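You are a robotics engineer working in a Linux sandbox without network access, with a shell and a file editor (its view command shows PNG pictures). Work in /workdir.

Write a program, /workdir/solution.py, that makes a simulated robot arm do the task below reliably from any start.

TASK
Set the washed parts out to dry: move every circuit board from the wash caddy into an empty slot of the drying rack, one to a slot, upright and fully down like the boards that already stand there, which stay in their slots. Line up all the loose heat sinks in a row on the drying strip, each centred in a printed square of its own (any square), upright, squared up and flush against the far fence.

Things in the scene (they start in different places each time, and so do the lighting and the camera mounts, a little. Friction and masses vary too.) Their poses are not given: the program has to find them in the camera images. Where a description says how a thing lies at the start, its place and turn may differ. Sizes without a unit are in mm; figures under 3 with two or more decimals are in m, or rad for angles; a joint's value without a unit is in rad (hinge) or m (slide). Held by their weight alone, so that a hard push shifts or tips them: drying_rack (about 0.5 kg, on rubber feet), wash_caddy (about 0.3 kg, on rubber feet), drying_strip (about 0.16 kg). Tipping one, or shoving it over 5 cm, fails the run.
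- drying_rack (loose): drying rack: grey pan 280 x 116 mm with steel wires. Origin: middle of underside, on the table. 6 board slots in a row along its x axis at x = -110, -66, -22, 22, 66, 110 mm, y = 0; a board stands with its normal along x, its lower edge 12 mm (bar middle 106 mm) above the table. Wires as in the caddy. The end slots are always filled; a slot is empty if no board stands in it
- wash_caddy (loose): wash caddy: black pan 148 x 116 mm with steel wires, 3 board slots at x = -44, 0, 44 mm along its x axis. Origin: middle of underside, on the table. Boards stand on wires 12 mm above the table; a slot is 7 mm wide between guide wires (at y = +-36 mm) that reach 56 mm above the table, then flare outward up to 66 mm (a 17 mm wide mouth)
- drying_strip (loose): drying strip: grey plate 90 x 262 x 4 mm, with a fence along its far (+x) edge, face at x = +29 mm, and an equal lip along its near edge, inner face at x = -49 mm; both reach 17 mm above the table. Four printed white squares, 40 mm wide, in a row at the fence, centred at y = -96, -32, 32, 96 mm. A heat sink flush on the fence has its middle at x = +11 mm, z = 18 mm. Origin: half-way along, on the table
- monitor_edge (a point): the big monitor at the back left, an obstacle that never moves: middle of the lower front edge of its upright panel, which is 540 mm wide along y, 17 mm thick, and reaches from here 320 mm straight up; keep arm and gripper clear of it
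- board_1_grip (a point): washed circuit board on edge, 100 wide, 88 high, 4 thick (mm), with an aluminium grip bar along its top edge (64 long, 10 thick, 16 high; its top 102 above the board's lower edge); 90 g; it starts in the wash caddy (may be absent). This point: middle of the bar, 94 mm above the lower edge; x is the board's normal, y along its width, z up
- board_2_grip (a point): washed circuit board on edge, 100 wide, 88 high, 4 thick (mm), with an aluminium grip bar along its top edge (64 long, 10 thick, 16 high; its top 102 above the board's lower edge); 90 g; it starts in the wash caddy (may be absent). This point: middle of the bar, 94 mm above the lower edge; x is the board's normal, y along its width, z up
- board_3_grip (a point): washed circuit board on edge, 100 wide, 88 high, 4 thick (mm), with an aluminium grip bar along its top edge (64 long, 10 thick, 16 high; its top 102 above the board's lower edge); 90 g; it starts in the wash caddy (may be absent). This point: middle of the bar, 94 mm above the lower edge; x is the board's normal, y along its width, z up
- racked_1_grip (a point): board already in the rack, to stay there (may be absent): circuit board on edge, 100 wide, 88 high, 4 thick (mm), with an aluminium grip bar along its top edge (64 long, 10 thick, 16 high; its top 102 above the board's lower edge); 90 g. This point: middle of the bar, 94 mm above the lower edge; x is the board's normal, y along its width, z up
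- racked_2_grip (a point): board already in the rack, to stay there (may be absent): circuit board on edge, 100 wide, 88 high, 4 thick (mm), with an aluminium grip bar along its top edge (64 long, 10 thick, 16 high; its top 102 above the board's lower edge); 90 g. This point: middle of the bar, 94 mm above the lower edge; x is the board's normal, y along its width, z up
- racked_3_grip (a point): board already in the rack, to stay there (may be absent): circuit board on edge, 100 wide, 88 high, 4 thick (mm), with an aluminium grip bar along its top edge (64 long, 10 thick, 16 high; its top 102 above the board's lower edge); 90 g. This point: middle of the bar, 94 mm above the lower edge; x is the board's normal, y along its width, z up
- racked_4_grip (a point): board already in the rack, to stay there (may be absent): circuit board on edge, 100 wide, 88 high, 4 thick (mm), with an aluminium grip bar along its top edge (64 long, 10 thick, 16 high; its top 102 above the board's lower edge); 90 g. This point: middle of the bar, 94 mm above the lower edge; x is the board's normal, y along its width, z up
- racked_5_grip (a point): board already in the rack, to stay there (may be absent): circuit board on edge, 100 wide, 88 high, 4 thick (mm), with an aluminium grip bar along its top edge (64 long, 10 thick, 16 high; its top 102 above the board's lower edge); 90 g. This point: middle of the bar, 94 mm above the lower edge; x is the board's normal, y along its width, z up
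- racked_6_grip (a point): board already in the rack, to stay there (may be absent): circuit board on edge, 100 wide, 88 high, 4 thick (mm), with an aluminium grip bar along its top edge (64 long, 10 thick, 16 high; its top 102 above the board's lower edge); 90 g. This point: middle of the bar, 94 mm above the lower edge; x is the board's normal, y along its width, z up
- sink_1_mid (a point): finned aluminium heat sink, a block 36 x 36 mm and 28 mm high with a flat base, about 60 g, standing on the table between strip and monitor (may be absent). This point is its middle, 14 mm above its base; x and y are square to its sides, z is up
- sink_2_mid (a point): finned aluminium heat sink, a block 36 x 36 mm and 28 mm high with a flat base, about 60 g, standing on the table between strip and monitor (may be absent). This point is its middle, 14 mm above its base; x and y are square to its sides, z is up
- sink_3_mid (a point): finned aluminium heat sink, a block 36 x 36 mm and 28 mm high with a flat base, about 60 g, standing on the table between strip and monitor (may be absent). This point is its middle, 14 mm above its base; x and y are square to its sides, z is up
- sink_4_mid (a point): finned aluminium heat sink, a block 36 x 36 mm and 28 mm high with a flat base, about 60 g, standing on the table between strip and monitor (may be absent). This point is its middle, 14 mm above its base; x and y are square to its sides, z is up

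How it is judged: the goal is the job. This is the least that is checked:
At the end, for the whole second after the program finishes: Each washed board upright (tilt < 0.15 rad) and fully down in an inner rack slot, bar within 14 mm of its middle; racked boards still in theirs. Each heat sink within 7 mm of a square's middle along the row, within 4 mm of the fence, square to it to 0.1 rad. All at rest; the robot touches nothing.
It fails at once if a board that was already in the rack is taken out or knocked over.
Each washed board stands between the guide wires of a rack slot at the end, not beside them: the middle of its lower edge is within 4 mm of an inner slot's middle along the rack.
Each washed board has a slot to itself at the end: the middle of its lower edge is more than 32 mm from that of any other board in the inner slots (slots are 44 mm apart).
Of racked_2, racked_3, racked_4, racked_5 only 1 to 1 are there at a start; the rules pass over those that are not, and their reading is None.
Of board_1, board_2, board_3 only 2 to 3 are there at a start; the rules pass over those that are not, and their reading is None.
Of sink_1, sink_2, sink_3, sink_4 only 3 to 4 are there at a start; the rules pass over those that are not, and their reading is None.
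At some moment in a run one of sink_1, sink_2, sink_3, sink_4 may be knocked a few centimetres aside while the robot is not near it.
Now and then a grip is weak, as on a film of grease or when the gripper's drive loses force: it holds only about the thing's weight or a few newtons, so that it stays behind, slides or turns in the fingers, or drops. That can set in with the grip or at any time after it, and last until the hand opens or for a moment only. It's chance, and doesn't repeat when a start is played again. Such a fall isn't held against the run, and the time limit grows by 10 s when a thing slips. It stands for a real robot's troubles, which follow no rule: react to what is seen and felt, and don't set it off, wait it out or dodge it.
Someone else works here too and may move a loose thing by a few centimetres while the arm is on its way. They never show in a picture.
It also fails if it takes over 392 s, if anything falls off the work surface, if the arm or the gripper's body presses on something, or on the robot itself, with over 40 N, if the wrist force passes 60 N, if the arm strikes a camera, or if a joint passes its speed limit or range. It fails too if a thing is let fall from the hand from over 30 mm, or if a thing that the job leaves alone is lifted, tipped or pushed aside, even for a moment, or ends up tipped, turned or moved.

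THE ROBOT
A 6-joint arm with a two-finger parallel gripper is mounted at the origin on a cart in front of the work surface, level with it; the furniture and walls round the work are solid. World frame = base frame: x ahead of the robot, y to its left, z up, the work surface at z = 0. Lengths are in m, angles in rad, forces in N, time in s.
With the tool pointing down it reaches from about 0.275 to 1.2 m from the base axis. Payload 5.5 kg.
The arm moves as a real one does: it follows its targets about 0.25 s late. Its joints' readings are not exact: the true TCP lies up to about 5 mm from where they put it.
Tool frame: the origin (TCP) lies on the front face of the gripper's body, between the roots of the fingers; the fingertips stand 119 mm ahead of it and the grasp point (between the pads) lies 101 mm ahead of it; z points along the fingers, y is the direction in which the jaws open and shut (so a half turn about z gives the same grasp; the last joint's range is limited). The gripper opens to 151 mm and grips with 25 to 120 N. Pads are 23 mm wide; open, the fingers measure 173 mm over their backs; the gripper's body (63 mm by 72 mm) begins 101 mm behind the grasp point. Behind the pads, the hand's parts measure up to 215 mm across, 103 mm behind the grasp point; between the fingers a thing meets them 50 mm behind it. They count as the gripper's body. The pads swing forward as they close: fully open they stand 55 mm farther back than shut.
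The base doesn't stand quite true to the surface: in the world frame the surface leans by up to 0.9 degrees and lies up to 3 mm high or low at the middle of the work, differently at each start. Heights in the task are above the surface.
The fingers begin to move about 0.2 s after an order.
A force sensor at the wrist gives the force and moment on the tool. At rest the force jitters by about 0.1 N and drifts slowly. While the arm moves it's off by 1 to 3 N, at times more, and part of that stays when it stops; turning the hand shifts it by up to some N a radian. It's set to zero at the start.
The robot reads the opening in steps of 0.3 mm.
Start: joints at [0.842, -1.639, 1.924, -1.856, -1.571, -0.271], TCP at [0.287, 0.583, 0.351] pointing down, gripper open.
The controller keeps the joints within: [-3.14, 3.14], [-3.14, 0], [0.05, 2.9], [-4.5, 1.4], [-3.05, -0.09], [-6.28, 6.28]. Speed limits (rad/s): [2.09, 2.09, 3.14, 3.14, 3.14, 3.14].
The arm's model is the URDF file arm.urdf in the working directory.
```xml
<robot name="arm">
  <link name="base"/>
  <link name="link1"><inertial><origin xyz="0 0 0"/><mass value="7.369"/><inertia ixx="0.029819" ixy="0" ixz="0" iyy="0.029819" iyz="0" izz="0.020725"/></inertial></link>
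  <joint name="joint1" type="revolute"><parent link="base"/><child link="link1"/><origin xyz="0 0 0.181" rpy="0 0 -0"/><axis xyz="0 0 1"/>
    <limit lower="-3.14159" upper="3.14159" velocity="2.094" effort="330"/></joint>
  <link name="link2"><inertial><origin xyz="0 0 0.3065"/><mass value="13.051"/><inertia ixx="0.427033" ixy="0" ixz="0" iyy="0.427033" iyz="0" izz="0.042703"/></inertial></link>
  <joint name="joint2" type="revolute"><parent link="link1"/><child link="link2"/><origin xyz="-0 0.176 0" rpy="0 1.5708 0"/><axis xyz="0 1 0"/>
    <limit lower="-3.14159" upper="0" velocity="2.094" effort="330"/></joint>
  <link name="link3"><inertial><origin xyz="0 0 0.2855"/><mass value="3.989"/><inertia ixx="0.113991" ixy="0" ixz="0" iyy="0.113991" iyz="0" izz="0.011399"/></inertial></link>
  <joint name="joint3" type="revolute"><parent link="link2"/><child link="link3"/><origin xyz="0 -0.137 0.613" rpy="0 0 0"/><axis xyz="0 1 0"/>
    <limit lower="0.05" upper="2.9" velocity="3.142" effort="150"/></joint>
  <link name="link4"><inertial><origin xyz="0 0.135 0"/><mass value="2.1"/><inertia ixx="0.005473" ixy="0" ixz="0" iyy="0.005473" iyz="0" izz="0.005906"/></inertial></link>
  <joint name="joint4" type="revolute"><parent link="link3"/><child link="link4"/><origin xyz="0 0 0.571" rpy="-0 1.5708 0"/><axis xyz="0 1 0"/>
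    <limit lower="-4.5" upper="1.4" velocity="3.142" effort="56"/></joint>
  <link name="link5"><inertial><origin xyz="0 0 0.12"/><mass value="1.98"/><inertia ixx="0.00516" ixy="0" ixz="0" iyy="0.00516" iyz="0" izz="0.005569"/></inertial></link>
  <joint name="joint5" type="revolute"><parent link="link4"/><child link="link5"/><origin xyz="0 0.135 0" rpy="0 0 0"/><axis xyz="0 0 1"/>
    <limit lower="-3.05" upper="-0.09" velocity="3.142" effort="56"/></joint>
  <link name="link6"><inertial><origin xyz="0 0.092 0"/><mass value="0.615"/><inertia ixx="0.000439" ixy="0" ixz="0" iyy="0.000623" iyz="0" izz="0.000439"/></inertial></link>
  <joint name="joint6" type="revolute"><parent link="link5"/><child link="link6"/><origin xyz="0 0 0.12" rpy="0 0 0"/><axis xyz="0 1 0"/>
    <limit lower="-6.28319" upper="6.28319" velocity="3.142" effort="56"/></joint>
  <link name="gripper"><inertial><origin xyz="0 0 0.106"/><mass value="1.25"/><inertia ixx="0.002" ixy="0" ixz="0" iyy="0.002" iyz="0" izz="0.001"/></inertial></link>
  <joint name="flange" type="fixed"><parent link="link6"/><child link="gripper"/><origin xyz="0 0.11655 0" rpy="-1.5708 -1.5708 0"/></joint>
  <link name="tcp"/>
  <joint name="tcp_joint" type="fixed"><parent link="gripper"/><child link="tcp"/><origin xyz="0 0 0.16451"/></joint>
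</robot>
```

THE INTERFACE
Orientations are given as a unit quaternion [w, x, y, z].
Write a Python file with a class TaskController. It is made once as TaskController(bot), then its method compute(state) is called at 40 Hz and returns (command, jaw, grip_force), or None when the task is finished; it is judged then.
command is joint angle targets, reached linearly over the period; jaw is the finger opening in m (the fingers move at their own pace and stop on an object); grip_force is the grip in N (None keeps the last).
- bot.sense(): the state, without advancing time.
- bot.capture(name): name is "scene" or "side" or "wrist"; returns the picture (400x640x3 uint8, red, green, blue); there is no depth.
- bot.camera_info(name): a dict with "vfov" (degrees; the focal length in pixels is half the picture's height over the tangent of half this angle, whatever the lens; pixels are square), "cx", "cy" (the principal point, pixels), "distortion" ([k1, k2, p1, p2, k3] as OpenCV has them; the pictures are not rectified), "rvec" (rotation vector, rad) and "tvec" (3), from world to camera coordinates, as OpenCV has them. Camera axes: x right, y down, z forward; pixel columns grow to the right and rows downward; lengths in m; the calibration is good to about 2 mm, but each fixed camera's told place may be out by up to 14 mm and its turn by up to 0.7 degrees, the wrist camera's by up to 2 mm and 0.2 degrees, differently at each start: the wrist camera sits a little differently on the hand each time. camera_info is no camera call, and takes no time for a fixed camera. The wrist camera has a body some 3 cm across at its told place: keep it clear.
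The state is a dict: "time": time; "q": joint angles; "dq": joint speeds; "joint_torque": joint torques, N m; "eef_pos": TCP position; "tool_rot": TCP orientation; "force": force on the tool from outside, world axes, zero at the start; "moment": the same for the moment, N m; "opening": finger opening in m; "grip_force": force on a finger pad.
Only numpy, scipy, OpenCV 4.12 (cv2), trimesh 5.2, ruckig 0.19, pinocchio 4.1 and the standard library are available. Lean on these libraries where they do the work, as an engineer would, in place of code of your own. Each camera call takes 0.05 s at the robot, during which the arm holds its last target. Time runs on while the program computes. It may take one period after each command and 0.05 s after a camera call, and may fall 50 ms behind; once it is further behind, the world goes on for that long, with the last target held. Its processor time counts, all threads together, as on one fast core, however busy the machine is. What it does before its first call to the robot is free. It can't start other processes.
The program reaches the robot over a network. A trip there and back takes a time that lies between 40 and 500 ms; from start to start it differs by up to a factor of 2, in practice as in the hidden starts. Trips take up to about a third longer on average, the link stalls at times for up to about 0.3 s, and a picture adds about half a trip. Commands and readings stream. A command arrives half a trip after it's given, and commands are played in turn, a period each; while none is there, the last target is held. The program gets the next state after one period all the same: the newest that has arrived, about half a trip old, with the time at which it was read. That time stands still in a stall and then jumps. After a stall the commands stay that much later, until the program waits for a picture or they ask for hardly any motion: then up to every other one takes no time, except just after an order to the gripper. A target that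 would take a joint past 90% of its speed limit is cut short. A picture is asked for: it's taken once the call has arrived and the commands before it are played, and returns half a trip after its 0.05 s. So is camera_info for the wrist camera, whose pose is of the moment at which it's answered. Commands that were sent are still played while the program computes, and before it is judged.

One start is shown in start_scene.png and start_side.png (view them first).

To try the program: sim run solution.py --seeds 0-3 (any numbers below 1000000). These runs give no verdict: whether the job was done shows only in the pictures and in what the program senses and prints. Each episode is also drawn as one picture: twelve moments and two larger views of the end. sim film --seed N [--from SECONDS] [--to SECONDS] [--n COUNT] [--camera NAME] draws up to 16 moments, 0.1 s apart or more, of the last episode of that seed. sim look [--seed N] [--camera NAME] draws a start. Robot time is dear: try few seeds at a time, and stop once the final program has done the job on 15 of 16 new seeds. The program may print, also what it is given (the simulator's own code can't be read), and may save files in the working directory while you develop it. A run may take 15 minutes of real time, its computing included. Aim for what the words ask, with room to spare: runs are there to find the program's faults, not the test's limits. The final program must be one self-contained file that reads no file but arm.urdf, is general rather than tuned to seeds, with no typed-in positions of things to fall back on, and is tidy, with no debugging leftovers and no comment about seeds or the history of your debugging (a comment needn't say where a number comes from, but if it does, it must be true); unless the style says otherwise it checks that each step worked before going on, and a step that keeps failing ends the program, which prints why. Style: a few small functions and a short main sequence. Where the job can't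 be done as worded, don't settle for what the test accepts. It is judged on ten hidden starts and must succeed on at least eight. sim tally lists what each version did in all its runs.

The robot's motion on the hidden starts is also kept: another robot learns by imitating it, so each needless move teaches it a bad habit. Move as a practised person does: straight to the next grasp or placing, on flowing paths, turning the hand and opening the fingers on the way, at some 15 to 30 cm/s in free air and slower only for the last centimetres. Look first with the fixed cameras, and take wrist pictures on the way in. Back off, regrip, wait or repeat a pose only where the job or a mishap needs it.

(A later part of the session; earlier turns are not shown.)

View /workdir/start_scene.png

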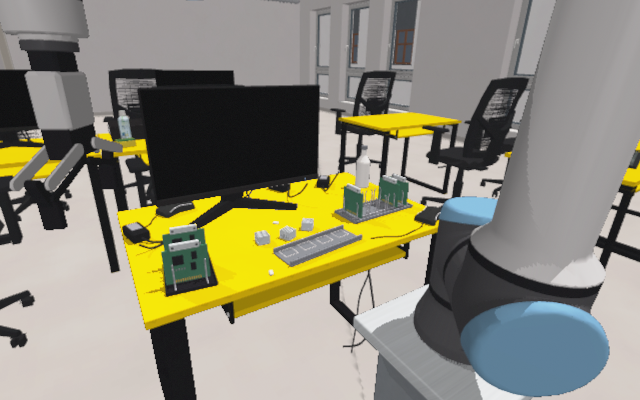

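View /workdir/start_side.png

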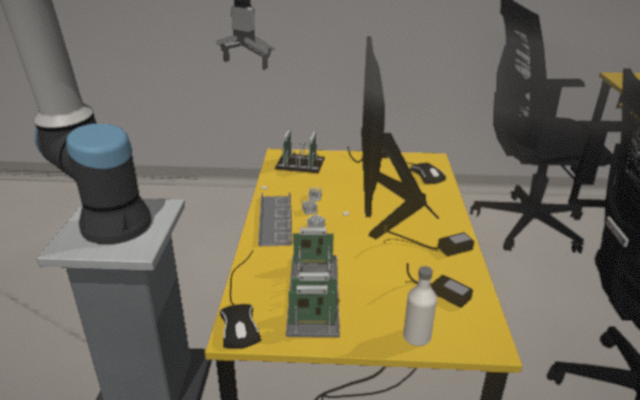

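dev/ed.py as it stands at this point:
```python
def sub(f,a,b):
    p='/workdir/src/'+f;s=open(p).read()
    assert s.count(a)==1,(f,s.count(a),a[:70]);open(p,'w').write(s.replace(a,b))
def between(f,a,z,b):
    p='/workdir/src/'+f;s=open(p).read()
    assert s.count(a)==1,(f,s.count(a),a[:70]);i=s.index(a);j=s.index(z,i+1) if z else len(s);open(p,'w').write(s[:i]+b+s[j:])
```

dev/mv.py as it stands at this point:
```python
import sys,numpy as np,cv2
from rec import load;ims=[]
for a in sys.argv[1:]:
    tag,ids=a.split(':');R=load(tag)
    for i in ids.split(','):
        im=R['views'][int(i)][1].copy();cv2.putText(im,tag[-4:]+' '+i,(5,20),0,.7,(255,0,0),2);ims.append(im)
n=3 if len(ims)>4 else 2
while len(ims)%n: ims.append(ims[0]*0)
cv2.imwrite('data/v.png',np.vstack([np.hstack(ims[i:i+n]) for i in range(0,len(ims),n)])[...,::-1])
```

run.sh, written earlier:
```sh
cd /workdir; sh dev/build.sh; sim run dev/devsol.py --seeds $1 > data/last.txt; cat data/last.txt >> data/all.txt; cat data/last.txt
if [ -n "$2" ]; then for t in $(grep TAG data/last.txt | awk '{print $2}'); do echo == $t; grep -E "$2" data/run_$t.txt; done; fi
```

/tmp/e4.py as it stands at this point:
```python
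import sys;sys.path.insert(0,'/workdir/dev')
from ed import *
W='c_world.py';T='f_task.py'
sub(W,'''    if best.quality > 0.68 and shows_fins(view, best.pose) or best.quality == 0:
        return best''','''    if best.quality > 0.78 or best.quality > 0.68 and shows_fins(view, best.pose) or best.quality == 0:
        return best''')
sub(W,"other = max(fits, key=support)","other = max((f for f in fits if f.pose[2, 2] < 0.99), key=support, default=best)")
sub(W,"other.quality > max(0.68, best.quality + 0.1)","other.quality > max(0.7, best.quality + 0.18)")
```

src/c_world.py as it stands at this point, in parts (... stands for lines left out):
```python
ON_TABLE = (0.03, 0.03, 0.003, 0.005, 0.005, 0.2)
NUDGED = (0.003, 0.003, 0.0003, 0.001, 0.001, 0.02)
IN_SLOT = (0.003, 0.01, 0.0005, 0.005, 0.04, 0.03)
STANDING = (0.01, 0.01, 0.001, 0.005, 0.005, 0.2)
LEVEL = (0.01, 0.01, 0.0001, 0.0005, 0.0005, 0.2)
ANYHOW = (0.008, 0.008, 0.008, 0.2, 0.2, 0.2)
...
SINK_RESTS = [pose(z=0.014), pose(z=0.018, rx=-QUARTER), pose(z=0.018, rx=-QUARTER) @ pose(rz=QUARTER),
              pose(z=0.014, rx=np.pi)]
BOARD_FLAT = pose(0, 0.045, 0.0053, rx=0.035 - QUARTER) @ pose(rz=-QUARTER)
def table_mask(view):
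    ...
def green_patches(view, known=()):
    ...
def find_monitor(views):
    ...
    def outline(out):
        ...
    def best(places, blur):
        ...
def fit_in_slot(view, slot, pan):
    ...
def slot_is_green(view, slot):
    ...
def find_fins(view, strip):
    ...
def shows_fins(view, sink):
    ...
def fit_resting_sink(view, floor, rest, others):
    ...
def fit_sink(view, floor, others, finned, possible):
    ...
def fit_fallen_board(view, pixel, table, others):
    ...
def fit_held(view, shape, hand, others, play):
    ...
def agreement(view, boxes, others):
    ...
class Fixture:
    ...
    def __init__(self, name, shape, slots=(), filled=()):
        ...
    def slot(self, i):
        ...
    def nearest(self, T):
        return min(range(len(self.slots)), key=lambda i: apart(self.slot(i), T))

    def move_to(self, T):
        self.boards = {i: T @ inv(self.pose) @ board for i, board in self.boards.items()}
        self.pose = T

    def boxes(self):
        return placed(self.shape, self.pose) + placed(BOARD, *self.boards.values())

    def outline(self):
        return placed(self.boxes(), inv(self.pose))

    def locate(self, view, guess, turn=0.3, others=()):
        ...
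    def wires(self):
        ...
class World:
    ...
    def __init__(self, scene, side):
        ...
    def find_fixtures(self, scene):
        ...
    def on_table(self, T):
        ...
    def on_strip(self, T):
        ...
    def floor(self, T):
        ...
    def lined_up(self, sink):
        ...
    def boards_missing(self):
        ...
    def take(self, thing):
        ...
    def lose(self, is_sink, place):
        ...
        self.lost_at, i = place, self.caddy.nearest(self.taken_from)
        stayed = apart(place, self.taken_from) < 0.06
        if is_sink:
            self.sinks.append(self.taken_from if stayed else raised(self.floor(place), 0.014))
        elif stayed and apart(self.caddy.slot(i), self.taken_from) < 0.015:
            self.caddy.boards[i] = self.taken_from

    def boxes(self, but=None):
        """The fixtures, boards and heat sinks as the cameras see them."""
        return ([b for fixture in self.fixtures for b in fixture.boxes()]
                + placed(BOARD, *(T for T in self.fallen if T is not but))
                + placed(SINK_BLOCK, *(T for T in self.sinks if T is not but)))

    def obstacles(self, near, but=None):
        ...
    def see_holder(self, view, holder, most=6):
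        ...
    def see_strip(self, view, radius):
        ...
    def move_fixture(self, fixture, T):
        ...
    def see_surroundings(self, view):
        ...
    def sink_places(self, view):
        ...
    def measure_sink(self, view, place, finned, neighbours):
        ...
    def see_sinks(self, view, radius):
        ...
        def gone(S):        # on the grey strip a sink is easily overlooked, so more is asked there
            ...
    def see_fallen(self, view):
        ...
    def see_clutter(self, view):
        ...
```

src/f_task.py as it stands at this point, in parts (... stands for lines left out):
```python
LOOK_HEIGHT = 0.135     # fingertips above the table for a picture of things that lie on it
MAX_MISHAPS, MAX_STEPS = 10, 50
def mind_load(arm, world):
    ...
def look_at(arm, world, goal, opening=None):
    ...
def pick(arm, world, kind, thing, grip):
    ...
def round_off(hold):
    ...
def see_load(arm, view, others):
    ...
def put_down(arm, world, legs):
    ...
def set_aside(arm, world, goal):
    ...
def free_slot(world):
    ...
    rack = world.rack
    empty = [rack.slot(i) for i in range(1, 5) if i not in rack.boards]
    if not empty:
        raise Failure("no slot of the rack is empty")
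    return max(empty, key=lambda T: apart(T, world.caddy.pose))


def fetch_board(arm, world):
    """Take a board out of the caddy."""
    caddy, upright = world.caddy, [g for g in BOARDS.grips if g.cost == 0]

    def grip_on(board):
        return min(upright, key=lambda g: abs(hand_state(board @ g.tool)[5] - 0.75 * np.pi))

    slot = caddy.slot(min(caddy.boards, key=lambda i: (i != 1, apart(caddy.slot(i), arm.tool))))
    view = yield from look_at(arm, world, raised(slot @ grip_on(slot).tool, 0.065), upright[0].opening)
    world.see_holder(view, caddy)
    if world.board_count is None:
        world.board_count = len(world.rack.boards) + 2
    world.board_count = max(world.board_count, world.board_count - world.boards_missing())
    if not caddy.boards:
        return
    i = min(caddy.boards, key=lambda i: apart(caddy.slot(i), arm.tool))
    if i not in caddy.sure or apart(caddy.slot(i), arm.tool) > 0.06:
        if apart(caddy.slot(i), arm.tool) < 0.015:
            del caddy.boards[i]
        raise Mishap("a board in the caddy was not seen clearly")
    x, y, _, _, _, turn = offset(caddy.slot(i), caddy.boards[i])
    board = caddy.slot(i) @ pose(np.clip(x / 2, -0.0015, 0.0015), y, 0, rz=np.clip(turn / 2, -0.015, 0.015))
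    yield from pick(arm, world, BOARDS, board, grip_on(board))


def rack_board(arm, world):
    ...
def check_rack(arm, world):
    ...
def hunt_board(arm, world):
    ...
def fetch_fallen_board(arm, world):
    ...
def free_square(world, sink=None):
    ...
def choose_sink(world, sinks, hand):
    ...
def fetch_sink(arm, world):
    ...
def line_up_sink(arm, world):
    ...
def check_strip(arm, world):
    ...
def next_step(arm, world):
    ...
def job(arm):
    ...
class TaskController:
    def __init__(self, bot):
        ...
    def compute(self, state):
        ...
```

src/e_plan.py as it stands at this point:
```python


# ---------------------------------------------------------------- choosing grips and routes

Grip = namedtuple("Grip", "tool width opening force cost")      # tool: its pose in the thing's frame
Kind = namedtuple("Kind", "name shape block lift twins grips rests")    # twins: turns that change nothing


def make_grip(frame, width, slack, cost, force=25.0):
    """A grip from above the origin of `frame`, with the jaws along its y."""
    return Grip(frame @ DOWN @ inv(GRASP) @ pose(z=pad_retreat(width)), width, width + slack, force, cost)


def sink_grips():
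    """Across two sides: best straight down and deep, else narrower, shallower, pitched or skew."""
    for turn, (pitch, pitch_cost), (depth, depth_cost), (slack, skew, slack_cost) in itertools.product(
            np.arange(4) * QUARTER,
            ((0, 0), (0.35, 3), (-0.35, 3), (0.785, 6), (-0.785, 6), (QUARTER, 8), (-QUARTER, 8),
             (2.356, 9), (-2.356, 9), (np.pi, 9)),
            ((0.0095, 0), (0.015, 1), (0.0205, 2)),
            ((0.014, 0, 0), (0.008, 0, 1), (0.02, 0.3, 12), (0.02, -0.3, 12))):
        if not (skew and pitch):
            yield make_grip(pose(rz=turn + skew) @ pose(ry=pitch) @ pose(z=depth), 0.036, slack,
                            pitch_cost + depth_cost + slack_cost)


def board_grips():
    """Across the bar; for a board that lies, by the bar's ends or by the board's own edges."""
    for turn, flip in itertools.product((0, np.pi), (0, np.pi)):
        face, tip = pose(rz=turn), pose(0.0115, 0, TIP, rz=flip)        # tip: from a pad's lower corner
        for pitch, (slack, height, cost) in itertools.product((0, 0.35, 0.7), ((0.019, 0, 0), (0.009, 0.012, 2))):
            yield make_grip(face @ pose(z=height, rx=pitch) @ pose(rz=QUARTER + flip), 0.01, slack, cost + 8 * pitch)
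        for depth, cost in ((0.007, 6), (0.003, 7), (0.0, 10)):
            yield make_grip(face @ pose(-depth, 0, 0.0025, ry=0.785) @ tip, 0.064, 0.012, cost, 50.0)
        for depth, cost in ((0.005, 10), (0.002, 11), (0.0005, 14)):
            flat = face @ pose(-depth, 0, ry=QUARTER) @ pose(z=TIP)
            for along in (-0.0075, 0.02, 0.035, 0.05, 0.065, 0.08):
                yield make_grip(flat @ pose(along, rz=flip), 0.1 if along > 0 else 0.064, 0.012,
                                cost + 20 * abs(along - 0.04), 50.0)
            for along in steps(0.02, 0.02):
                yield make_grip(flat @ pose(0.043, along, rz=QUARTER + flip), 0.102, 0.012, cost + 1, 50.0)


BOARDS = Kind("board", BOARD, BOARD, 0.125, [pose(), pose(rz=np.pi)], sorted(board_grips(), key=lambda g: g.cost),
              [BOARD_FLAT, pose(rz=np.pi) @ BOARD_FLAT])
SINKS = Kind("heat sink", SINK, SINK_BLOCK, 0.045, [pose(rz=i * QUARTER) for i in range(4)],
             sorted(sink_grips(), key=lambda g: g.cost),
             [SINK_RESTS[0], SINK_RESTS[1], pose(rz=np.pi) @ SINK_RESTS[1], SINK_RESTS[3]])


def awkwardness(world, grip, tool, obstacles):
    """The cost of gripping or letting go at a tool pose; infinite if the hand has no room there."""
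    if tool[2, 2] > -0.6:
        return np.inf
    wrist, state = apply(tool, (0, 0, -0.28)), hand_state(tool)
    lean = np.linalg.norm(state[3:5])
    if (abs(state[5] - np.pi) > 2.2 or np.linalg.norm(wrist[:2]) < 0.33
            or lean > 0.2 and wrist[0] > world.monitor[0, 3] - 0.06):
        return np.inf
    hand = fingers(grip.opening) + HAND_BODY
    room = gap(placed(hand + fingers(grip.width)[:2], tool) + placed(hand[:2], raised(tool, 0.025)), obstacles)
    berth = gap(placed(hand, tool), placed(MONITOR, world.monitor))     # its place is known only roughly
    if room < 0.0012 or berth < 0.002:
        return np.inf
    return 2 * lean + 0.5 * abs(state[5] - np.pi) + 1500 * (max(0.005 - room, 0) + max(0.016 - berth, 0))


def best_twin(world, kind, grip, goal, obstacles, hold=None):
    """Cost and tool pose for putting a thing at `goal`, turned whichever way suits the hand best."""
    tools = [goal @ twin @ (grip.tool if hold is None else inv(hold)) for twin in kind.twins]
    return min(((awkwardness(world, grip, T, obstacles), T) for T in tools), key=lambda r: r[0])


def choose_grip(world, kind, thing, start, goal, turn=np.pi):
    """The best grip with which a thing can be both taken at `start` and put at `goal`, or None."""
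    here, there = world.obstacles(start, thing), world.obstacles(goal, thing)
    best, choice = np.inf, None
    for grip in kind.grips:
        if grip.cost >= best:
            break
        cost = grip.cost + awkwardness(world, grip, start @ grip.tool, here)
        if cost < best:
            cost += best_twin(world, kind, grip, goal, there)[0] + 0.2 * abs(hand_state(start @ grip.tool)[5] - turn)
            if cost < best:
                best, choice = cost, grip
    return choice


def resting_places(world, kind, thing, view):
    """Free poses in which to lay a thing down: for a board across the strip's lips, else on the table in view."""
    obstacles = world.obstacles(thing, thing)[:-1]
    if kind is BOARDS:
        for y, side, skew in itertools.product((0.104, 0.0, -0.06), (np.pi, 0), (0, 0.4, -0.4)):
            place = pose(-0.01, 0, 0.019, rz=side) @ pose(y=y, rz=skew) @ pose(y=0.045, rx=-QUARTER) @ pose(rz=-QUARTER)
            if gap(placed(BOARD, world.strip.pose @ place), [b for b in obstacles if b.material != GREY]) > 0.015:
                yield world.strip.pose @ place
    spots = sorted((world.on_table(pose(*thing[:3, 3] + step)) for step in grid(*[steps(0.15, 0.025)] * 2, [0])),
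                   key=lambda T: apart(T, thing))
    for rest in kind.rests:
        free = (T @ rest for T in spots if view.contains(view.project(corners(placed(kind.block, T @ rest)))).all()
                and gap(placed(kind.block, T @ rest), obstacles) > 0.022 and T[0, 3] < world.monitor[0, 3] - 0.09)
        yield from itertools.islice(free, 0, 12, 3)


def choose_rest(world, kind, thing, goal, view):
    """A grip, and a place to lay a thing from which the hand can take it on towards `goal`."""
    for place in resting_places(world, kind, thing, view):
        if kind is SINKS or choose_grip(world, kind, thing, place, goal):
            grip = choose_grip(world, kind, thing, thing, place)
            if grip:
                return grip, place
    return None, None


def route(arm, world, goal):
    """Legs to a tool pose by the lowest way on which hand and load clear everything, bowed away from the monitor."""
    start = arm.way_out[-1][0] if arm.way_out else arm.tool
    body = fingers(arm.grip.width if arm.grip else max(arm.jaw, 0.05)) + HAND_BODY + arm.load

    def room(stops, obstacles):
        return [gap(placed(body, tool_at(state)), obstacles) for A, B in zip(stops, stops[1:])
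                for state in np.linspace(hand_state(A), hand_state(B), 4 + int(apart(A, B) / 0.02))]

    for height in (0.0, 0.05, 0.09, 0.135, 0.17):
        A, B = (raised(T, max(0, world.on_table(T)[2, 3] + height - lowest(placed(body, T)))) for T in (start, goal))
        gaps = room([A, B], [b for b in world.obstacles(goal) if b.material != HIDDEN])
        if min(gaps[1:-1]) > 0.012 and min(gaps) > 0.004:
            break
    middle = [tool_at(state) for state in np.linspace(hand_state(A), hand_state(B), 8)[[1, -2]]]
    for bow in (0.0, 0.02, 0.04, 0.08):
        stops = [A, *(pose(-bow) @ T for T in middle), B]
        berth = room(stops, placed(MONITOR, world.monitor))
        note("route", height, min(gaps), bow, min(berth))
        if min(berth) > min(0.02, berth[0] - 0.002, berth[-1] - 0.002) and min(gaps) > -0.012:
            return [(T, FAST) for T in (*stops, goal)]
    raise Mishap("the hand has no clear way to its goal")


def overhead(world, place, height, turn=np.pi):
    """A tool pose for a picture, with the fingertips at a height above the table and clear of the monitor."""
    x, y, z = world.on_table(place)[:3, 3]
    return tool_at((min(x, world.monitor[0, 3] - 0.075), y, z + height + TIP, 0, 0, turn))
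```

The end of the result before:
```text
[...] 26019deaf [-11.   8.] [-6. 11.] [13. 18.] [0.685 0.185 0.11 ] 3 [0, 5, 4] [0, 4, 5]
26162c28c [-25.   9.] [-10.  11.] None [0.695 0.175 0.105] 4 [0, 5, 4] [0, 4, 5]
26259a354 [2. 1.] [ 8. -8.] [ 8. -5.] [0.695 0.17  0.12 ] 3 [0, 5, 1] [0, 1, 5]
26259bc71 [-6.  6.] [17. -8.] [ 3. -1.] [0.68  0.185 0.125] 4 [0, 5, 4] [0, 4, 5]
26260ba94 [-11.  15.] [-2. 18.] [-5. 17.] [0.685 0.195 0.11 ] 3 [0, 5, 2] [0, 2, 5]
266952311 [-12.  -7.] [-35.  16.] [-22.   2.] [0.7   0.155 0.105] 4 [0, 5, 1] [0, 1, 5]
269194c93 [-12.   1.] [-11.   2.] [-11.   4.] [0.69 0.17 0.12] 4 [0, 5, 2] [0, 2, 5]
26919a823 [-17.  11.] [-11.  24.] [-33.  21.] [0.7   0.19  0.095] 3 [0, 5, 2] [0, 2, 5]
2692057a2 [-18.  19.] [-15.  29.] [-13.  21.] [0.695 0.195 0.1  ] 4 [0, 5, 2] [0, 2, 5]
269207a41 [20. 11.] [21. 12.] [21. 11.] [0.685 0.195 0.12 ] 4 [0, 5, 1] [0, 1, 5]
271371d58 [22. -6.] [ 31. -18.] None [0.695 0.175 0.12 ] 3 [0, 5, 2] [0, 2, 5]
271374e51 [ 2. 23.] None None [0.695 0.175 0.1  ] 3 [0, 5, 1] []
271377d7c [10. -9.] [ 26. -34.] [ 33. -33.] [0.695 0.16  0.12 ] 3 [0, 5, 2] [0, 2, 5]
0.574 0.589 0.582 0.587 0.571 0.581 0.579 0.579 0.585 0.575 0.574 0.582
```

```bash
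cd /workdir; cat > /tmp/e12.py <<'E'
import sys;sys.path.insert(0,'/workdir/dev')
from ed import *
W='c_world.py';P='e_plan.py';T='f_task.py';G='a_geom.py'
sub(W,'''    def boxes(self):
        return placed(self.shape, self.pose) + placed(BOARD, *self.boards.values())''','''    def boxes(self, but=None):
        return placed(self.shape, self.pose) + placed(BOARD, *(T for T in self.boards.values() if T is not but))''')
sub(W,"return ([b for fixture in self.fixtures for b in fixture.boxes()]\n","return ([b for fixture in self.fixtures for b in fixture.boxes(but)]\n")
between(T,'def fetch_board(','    world.see_holder(view, caddy)','''def fetch_board(arm, world):
    """Take a board out of the caddy, the middle one first."""
    caddy = world.caddy
    slot = caddy.slot(min(caddy.boards, key=lambda i: (i != 1, apart(caddy.slot(i), arm.tool))))
    tool = min((slot @ twin @ BOARDS.grips[0].tool for twin in BOARDS.twins), key=lambda T: hand_state(T)[5])
    view = yield from look_at(arm, world, raised(tool, 0.065), BOARDS.grips[0].opening)
''')
sub(T,'''    yield from pick(arm, world, BOARDS, board, grip_on(board))
''','''    caddy.boards[i] = board
    grip = choose_grip(world, BOARDS, board, board, free_slot(world), hand_state(arm.tool)[5])
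    if not grip:
        raise Mishap("the hand has no room to take a board to the rack")
    yield from pick(arm, world, BOARDS, board, grip)
''')
sub(P,"0.2 * abs(hand_state(start @ grip.tool)[5] - turn)","0.6 * abs(hand_state(start @ grip.tool)[5] - turn)")
E
python /tmp/e12.py; echo "None" > dev/drop.txt; sh dev/run.sh 21-24 'MISH|Trace|Error|other|grip True .* [1-9]+[0-9.]* 0\.|put False|grip .*False|route 0.* 0.0[1-9]0 0|CPU 0.[4-9]' | cut -c1-200
```

```text
seed 21: ran (59.68 s, 3.63 s of it while the program computed)
  peaks (forces smoothed over 0.04 s; joint_speed as a share of its limit): {'wrist_N': 4.85, 'joint_speed': 0.42}; upsets: ['sink_1 knocked at 43.6 s']
  printed:
    TAG 273500c73
    Done: 6 boards in the rack, 3 heat sinks in line.
seed 22: ran (70.85 s, 4.63 s of it while the program computed)
  peaks (forces smoothed over 0.04 s; joint_speed as a share of its limit): {'wrist_N': 5.24, 'joint_speed': 0.4}
  printed:
    TAG 2735032f8
    Done: 6 boards in the rack, 3 heat sinks in line.
seed 23: ran (62.93 s, 4.2 s of it while the program computed)
  peaks (forces smoothed over 0.04 s; joint_speed as a share of its limit): {'wrist_N': 16.17, 'joint_speed': 0.4}; upsets: ['sink_1 was moved 27 mm at 2.8 s', 'sink_4 knocked at 38.7 s']
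  printed:
    TAG 273506904
    Done: 5 boards in the rack, 4 heat sinks in line.
seed 24: ran (48.56 s, 3.16 s of it while the program computed)
  peaks (forces smoothed over 0.04 s; joint_speed as a share of its limit): {'wrist_N': 6.01, 'joint_speed': 0.44}; upsets: ['sink_1 was moved 35 mm at 4.3 s', 'sink_2 knocked at 30.7 s']
  printed:
    TAG 27350174b
    Done: 5 boards in the rack, 3 heat sinks in line.
seed 21 drawn, picture: /workdir/pics/film_56_21.png
seed 22 drawn, picture: /workdir/pics/film_56_22.png
seed 23 drawn, picture: /workdir/pics/film_56_23.png
seed 24 drawn, picture: /workdir/pics/film_56_24.png
4 run
== 273500c73
   0.1 route 0.000 0.030 0.000 0.030
   0.1 CPU 0.62
  16.6 grip True True 0 0.009 [-0.043  0.081  2.886] [462.7 386.7 206.0 | 3.140 0.005 1.466]
  22.6 route 0.000 0.020 0.000 0.030
  27.6 grip True True 0 0.009 [ 0.045 -0.159  2.997] [419.3 390.9 205.9 | 3.140 0.006 1.465]
  27.6 route 0.000 0.023 0.020 0.019
  27.6 route 0.000 0.023 0.040 0.021
  33.6 route 0.000 0.020 0.000 0.022
  34.7 route 0.000 0.030 0.000 0.030
== 2735032f8
   0.1 route 0.000 0.030 0.000 0.030
   0.1 CPU 0.66
   3.0 route 0.000 0.030 0.000 0.030
   5.4 grip True True 2 0.008 [ 0.65  -0.662  5.384] [458.4 388.8 214.5 | -3.140 -0.001 1.785]
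  12.0 route 0.000 0.030 0.000 0.030
  23.9 route 0.000 0.020 0.000 0.030
  36.7      other 0.000 [443.0 -54.1 16.6 | -0.119 1.569 -0.241] 0.379 188
  36.7 route 0.000 0.030 0.000 0.030
  36.7 CPU 0.43
  38.9      other 0.284 [463.5 151.4 11.2 | 3.135 0.006 -0.117] 0.504 114
  38.9      other 0.327 [457.8 101.3 11.7 | 3.135 0.006 -0.116] 0.483 91
  38.9      other 0.207 [452.0 45.7 18.1 | 0.337 -0.026 3.038] 0.372 254
  38.9      other 0.000 [445.4 -39.4 16.5 | -1.568 0.000 -1.683] 0.543 63
  38.9 CPU 0.61
  41.7 route 0.000 0.030 0.000 0.030
  48.7 route 0.000 0.030 0.000 0.030
== 273506904
   0.1 route 0.000 0.030 0.000 0.030
   0.1 CPU 0.71
   5.0 grip True True 0 0.009 [-1.116  1.248  4.902] [510.5 373.6 207.4 | 3.142 0.000 1.497]
  16.3 grip True True 0 0.009 [-0.331  0.926  2.242] [554.0 370.1 206.9 | 3.139 0.010 1.494]
  23.1 route 0.000 0.030 0.000 0.030
  42.8      other 0.638 [397.9 -83.3 20.8 | -1.977 1.548 -0.421] 0.677 290
  42.8 CPU 0.46
  46.7 route 0.000 0.030 0.000 0.030
  48.8 grip True True 1 0.036 [-7.758 11.8   16.838] [396.7 -87.2 134.1 | -3.131 0.007 3.111]
== 27350174b
   0.1 route 0.000 0.030 0.000 0.030
   0.1 CPU 0.65
  11.2 route 0.000 0.020 0.000 0.030
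  23.7 route 0.000 0.030 0.000 0.030
  28.1 grip True True 0 0.035 [ 5.084 -1.818  2.804] [598.0 13.2 123.8 | 3.136 0.007 -2.664]
  35.1 grip True True 0 0.035 [ 1.352 -1.335 -0.538] [562.0 86.0 123.9 | 3.136 0.008 2.791]
  42.0 grip True True 0 0.035 [-6.963 -1.599 18.345] [603.9 143.5 125.0 | 3.136 0.008 2.677]
```

```bash
cd /workdir; F='rises|CPU|look lag|route'; grep -vE "$F" data/run_2735032f8.txt | awk '$1<6 || $1>34 && $1<50' | cut -c1-250; echo; grep -vE "$F" data/run_273506904.txt | awk '$1>38 && $1<53' | cut -c1-250; python dev/mv.py 2735032f8:2,8,9,10,11,12 273506904:11,12,13,14,15,-1
```

View /workdir/data/v.png

```text
   0.1 VIEW 0
   0.1 VIEW 1
   0.1 world [457.8 415.8 0.0 | 0.000 0.000 0.300] [539.9 -249.9 0.0 | 0.000 0.000 -1.500] [0, 5, 1] [405.4 77.0 0.0 | 0.000 0.000 -0.100] [695.0 175.0 100.0 | 0.000 0.000 0.000] [549.9 160.2 14.0 | 0.000 0.000 -0.300] [500.5 225.9 14.0 | 0.000 0.000
   0.1 STEP fetch_board
   3.0 VIEW 2
   3.0 caddy [500.3 401.7 -4.4 | 0.001 0.001 0.212] 1.000 was [457.8 415.8 0.0 | 0.000 0.000 0.300] [(0.86, 121, True), (0.68, 79, True), (0.86, 116, True)]
   3.0    boards {0: '[-0.0 -3.7 -0.0 | -0.001 -0.010 0.005]', 2: '[0.4 6.8 -0.1 | -0.003 -0.028 0.017]', 1: '[-0.1 -4.9 -0.0 | -0.002 -0.018 0.001]'}
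   5.4 grip True True 2 0.008 [ 0.65  -0.662  5.384] [458.4 388.8 214.5 | -3.140 -0.001 1.785]
   5.4 STEP rack_board
  35.1 put True [ 1.235  0.06  -0.948] 0.009 26.371
  35.6 STEP check_rack
  36.7 VIEW 8
  36.7 rack [569.6 -272.1 0.4 | -0.002 -0.008 -1.527] 0.978 was [569.6 -272.8 0.4 | -0.001 -0.006 -1.527] [(0.78, 108, True), (0.68, 150, True), (0.9, 141, True), (0.93, 122, True), (0.83, 142, True), (0.83, 168, True)]
  36.7    boards {5: '[-0.9 2.1 -0.1 | 0.003 -0.049 -0.004]', 4: '[1.2 1.6 -0.0 | 0.002 -0.024 -0.003]', 3: '[-5.7 -0.1 -0.0 | 0.001 -0.086 -0.005]', 1: '[-0.0 -0.6 -0.1 | 0.001 0.011 0.009]', 0: '[-0.5 -1.2 -0.0 | 0.002 0.010 0.018]', 2: '[-5.4 -0.5
  36.7   around caddy 0.000 0 [-0.0 0.0 0.0 | -0.000 0.000 -0.000]
  36.7   around rack 1.000 77 [0.0 0.0 0.0 | -0.000 -0.000 -0.000]
  36.7   around strip 0.000 24 [0.0 0.0 0.0 | 0.000 0.000 -0.000]
  36.7   sink False [556.8 -10.9 11.6 | -0.005 0.005 2.143] 0.985 205
  36.7      other 0.000 [443.0 -54.1 16.6 | -0.119 1.569 -0.241] 0.379 188
  36.7   sink False [439.0 -53.5 12.7 | -0.008 0.001 -0.117] 0.000 230
  36.7   sinks [556.8 -10.9 11.6 | -0.005 0.005 2.143] [549.9 160.2 14.0 | 0.000 0.000 -0.300] [500.5 225.9 14.0 | 0.000 0.000 0.000]
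  36.7 STEP fetch_sink
  38.9 VIEW 9
  38.9   around caddy 1.000 13 [-3.6 1.4 -0.0 | 0.000 -0.000 -0.004]
  38.9   around rack 1.000 58 [0.9 1.8 0.0 | -0.000 0.000 0.002]
  38.9   around strip 0.655 113 [31.6 -28.4 -2.4 | -0.007 -0.001 -0.013]
  38.9   sink False [558.7 -10.7 12.2 | -0.005 0.007 2.143] 0.995 236
  38.9   sink False [535.9 210.0 10.1 | -0.005 0.007 1.964] 0.975 211
  38.9      other 0.284 [463.5 151.4 11.2 | 3.135 0.006 -0.117] 0.504 114
  38.9   sink False [463.4 153.2 11.1 | -0.007 0.006 -0.122] 0.284 265
  38.9      other 0.327 [457.8 101.3 11.7 | 3.135 0.006 -0.116] 0.483 91
  38.9   sink False [457.6 100.8 11.6 | -0.006 0.006 -0.107] 0.327 252
  38.9      other 0.207 [452.0 45.7 18.1 | 0.337 -0.026 3.038] 0.372 254
  38.9   sink False [451.1 39.9 12.0 | 0.007 0.007 1.463] 0.207 231
  38.9      other 0.000 [445.4 -39.4 16.5 | -1.568 0.000 -1.683] 0.543 63
  38.9   sink False [442.4 -30.8 12.5 | -0.007 0.005 -0.109] 0.000 191
  38.9   sinks [558.7 -10.7 12.2 | -0.005 0.007 2.143] [535.9 210.0 10.1 | -0.005 0.007 1.964] [549.9 160.2 14.0 | 0.000 0.000 -0.300] [500.5 225.9 14.0 | 0.000 0.000 0.000]
  41.7 grip True True 0 0.035 [-5.767  2.468 17.566] [557.8 -10.4 120.6 | -3.135 0.005 -2.570]
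  41.7 STEP line_up_sink
  43.0 VIEW 10
  43.0   held [-0.4 0.3 0.0 | 0.000 0.000 -0.000]0.99 [-0.0 0.5 -0.8 | 0.000 0.000 -0.000]0.99 [-0.7 0.1 0.6 | 0.000 0.003 -0.000]0.99
  43.0   sinks [535.9 210.0 10.1 | -0.005 0.007 1.964] [549.9 160.2 14.0 | 0.000 0.000 -0.300] [500.5 225.9 14.0 | 0.000 0.000 0.000]
  43.0 strip [435.8 60.3 -2.7 | -0.009 -0.000 -0.110] 0.966 []
  44.8 put True [ 1.948 -0.157 -0.524] 0.035 26.130
  45.2 STEP fetch_sink
  46.5 VIEW 11
  46.5   around caddy 0.000 0 [-0.0 0.0 0.0 | -0.000 0.000 -0.000]
  46.5   around rack 1.000 29 [0.0 -0.2 -0.0 | 0.000 -0.000 0.000]
  46.5   around strip 0.980 202 [-0.4 -0.4 -0.8 | -0.001 -0.000 0.000]
  46.5   fins 0.77468777 -7 -97 1.571
  46.5   sink True [418.0 -35.0 15.4 | -0.000 0.010 1.471] 0.956 211
  46.5   sinks [418.0 -35.0 15.4 | -0.000 0.010 1.471] [535.9 210.0 10.1 | -0.005 0.007 1.964] [549.9 160.2 14.0 | 0.000 0.000 -0.300] [500.5 225.9 14.0 | 0.000 0.000 0.000]
  48.7 grip True True 0 0.035 [ 6.238 -1.442  3.577] [418.1 -33.9 123.9 | -3.132 0.000 3.041]
  48.7 STEP line_up_sink
  49.7 VIEW 12
  49.7   held [-0.7 0.5 -0.0 | 0.000 -0.000 -0.000]1.00 [-0.0 0.3 -1.4 | 0.000 -0.000 -0.000]1.00 [-0.7 0.4 -0.1 | 0.000 -0.005 -0.000]1.00
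  49.7   sink False [587.1 144.0 8.7 | -0.007 0.006 1.493] 0.987 264
  49.7   sinks [587.1 144.0 8.7 | -0.007 0.006 1.493] [535.9 210.0 10.1 | -0.005 0.007 1.964] [549.9 160.2 14.0 | 0.000 0.000 -0.300] [500.5 225.9 14.0 | 0.000 0.000 0.000]
  49.7 strip [436.0 60.4 -2.5 | -0.010 0.001 -0.110] 0.960 []

  39.1 VIEW 11
  39.1   around caddy 1.000 89 [0.3 2.2 -0.0 | -0.000 -0.000 0.004]
  39.1   around rack 1.000 48 [-0.9 -0.4 0.0 | -0.000 -0.000 -0.006]
  39.1   around strip 1.000 63 [1.0 -0.0 -0.0 | 0.000 0.000 0.001]
  39.1   sink False [575.1 187.4 17.8 | -0.008 0.013 1.592] 0.992 236
  39.1   sink False [546.5 258.2 15.9 | -0.008 0.011 1.553] 0.937 244
  39.1   sinks [575.1 187.4 17.8 | -0.008 0.013 1.592] [546.5 258.2 15.9 | -0.008 0.011 1.553] [437.8 -35.4 20.6 | -0.004 0.010 1.536] [440.2 28.7 21.1 | -0.006 0.010 1.536]
  41.4 grip True True 0 0.035 [-5.097  1.327  1.338] [574.2 188.7 126.2 | -3.129 0.008 -3.120]
  41.4 STEP line_up_sink
  42.8 VIEW 12
  42.8   held [0.3 0.1 -0.0 | -0.000 -0.001 -0.000]0.99 [0.0 -0.0 0.7 | -0.000 -0.001 -0.000]0.99 [0.5 0.0 -0.5 | 0.000 -0.009 -0.000]0.99
  42.8   fins 0.77776945 11 -33 1.571
  42.8   fins 0.503843 -27 -130 1.571
  42.8      other 0.638 [397.9 -83.3 20.8 | -1.977 1.548 -0.421] 0.677 290
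  42.8   sink False [398.2 -90.0 20.6 | -0.005 0.010 1.566] 0.638 227
  42.8   sinks [398.2 -90.0 20.6 | -0.005 0.010 1.566] [546.5 258.2 15.9 | -0.008 0.011 1.553] [439.6 28.3 20.3 | -0.005 0.012 1.535]
  42.8 strip [429.9 60.5 3.6 | -0.014 -0.006 -0.035] 0.947 []
  44.8 put True [-4.629  1.438 -1.003] 0.035 13.976
  45.2 STEP fetch_sink
  46.7 VIEW 13
  46.7   around caddy 0.000 0 [0.0 0.0 0.0 | -0.000 0.000 -0.000]
  46.7   around rack 1.000 32 [1.1 1.3 -0.0 | -0.000 0.000 0.007]
  46.7   around strip 0.800 75 [-0.8 0.0 -0.0 | -0.000 0.000 0.000]
  46.7   fins 0.83755356 10 30 1.571
  46.7   fins 0.83031464 10 -33 1.571
  46.7   sink False [397.4 -88.5 20.1 | -0.007 0.011 1.540] 0.928 237
  46.7   sinks [397.4 -88.5 20.1 | -0.007 0.011 1.540] [546.5 258.2 15.9 | -0.008 0.011 1.553] [438.8 28.3 20.2 | -0.005 0.012 1.536] [441.2 92.4 21.1 | -0.006 0.014 1.536]
  48.8 grip True True 1 0.036 [-7.758 11.8   16.838] [396.7 -87.2 134.1 | -3.131 0.007 3.111]
  48.8 STEP line_up_sink
  49.9 VIEW 14
  49.9   held [0.4 0.0 0.0 | -0.001 -0.001 0.002]0.99 [-0.0 0.1 0.8 | -0.001 -0.001 0.002]0.99 [0.3 0.1 0.2 | -0.001 -0.016 0.002]0.99
  49.9   fins 0.85614955 11 32 1.571
  49.9   fins 0.8502879 11 -32 1.571
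  49.9   sinks [546.5 258.2 15.9 | -0.008 0.011 1.553] [439.7 28.7 17.7 | -0.002 0.010 1.535] [442.1 92.8 18.7 | -0.002 0.012 1.535]
  49.9 strip [430.0 61.1 2.8 | -0.013 -0.002 -0.036] 0.948 []
  51.8 put True [-4.524  1.18  -0.543] 0.036 25.080
  52.2 STEP fetch_sink
```

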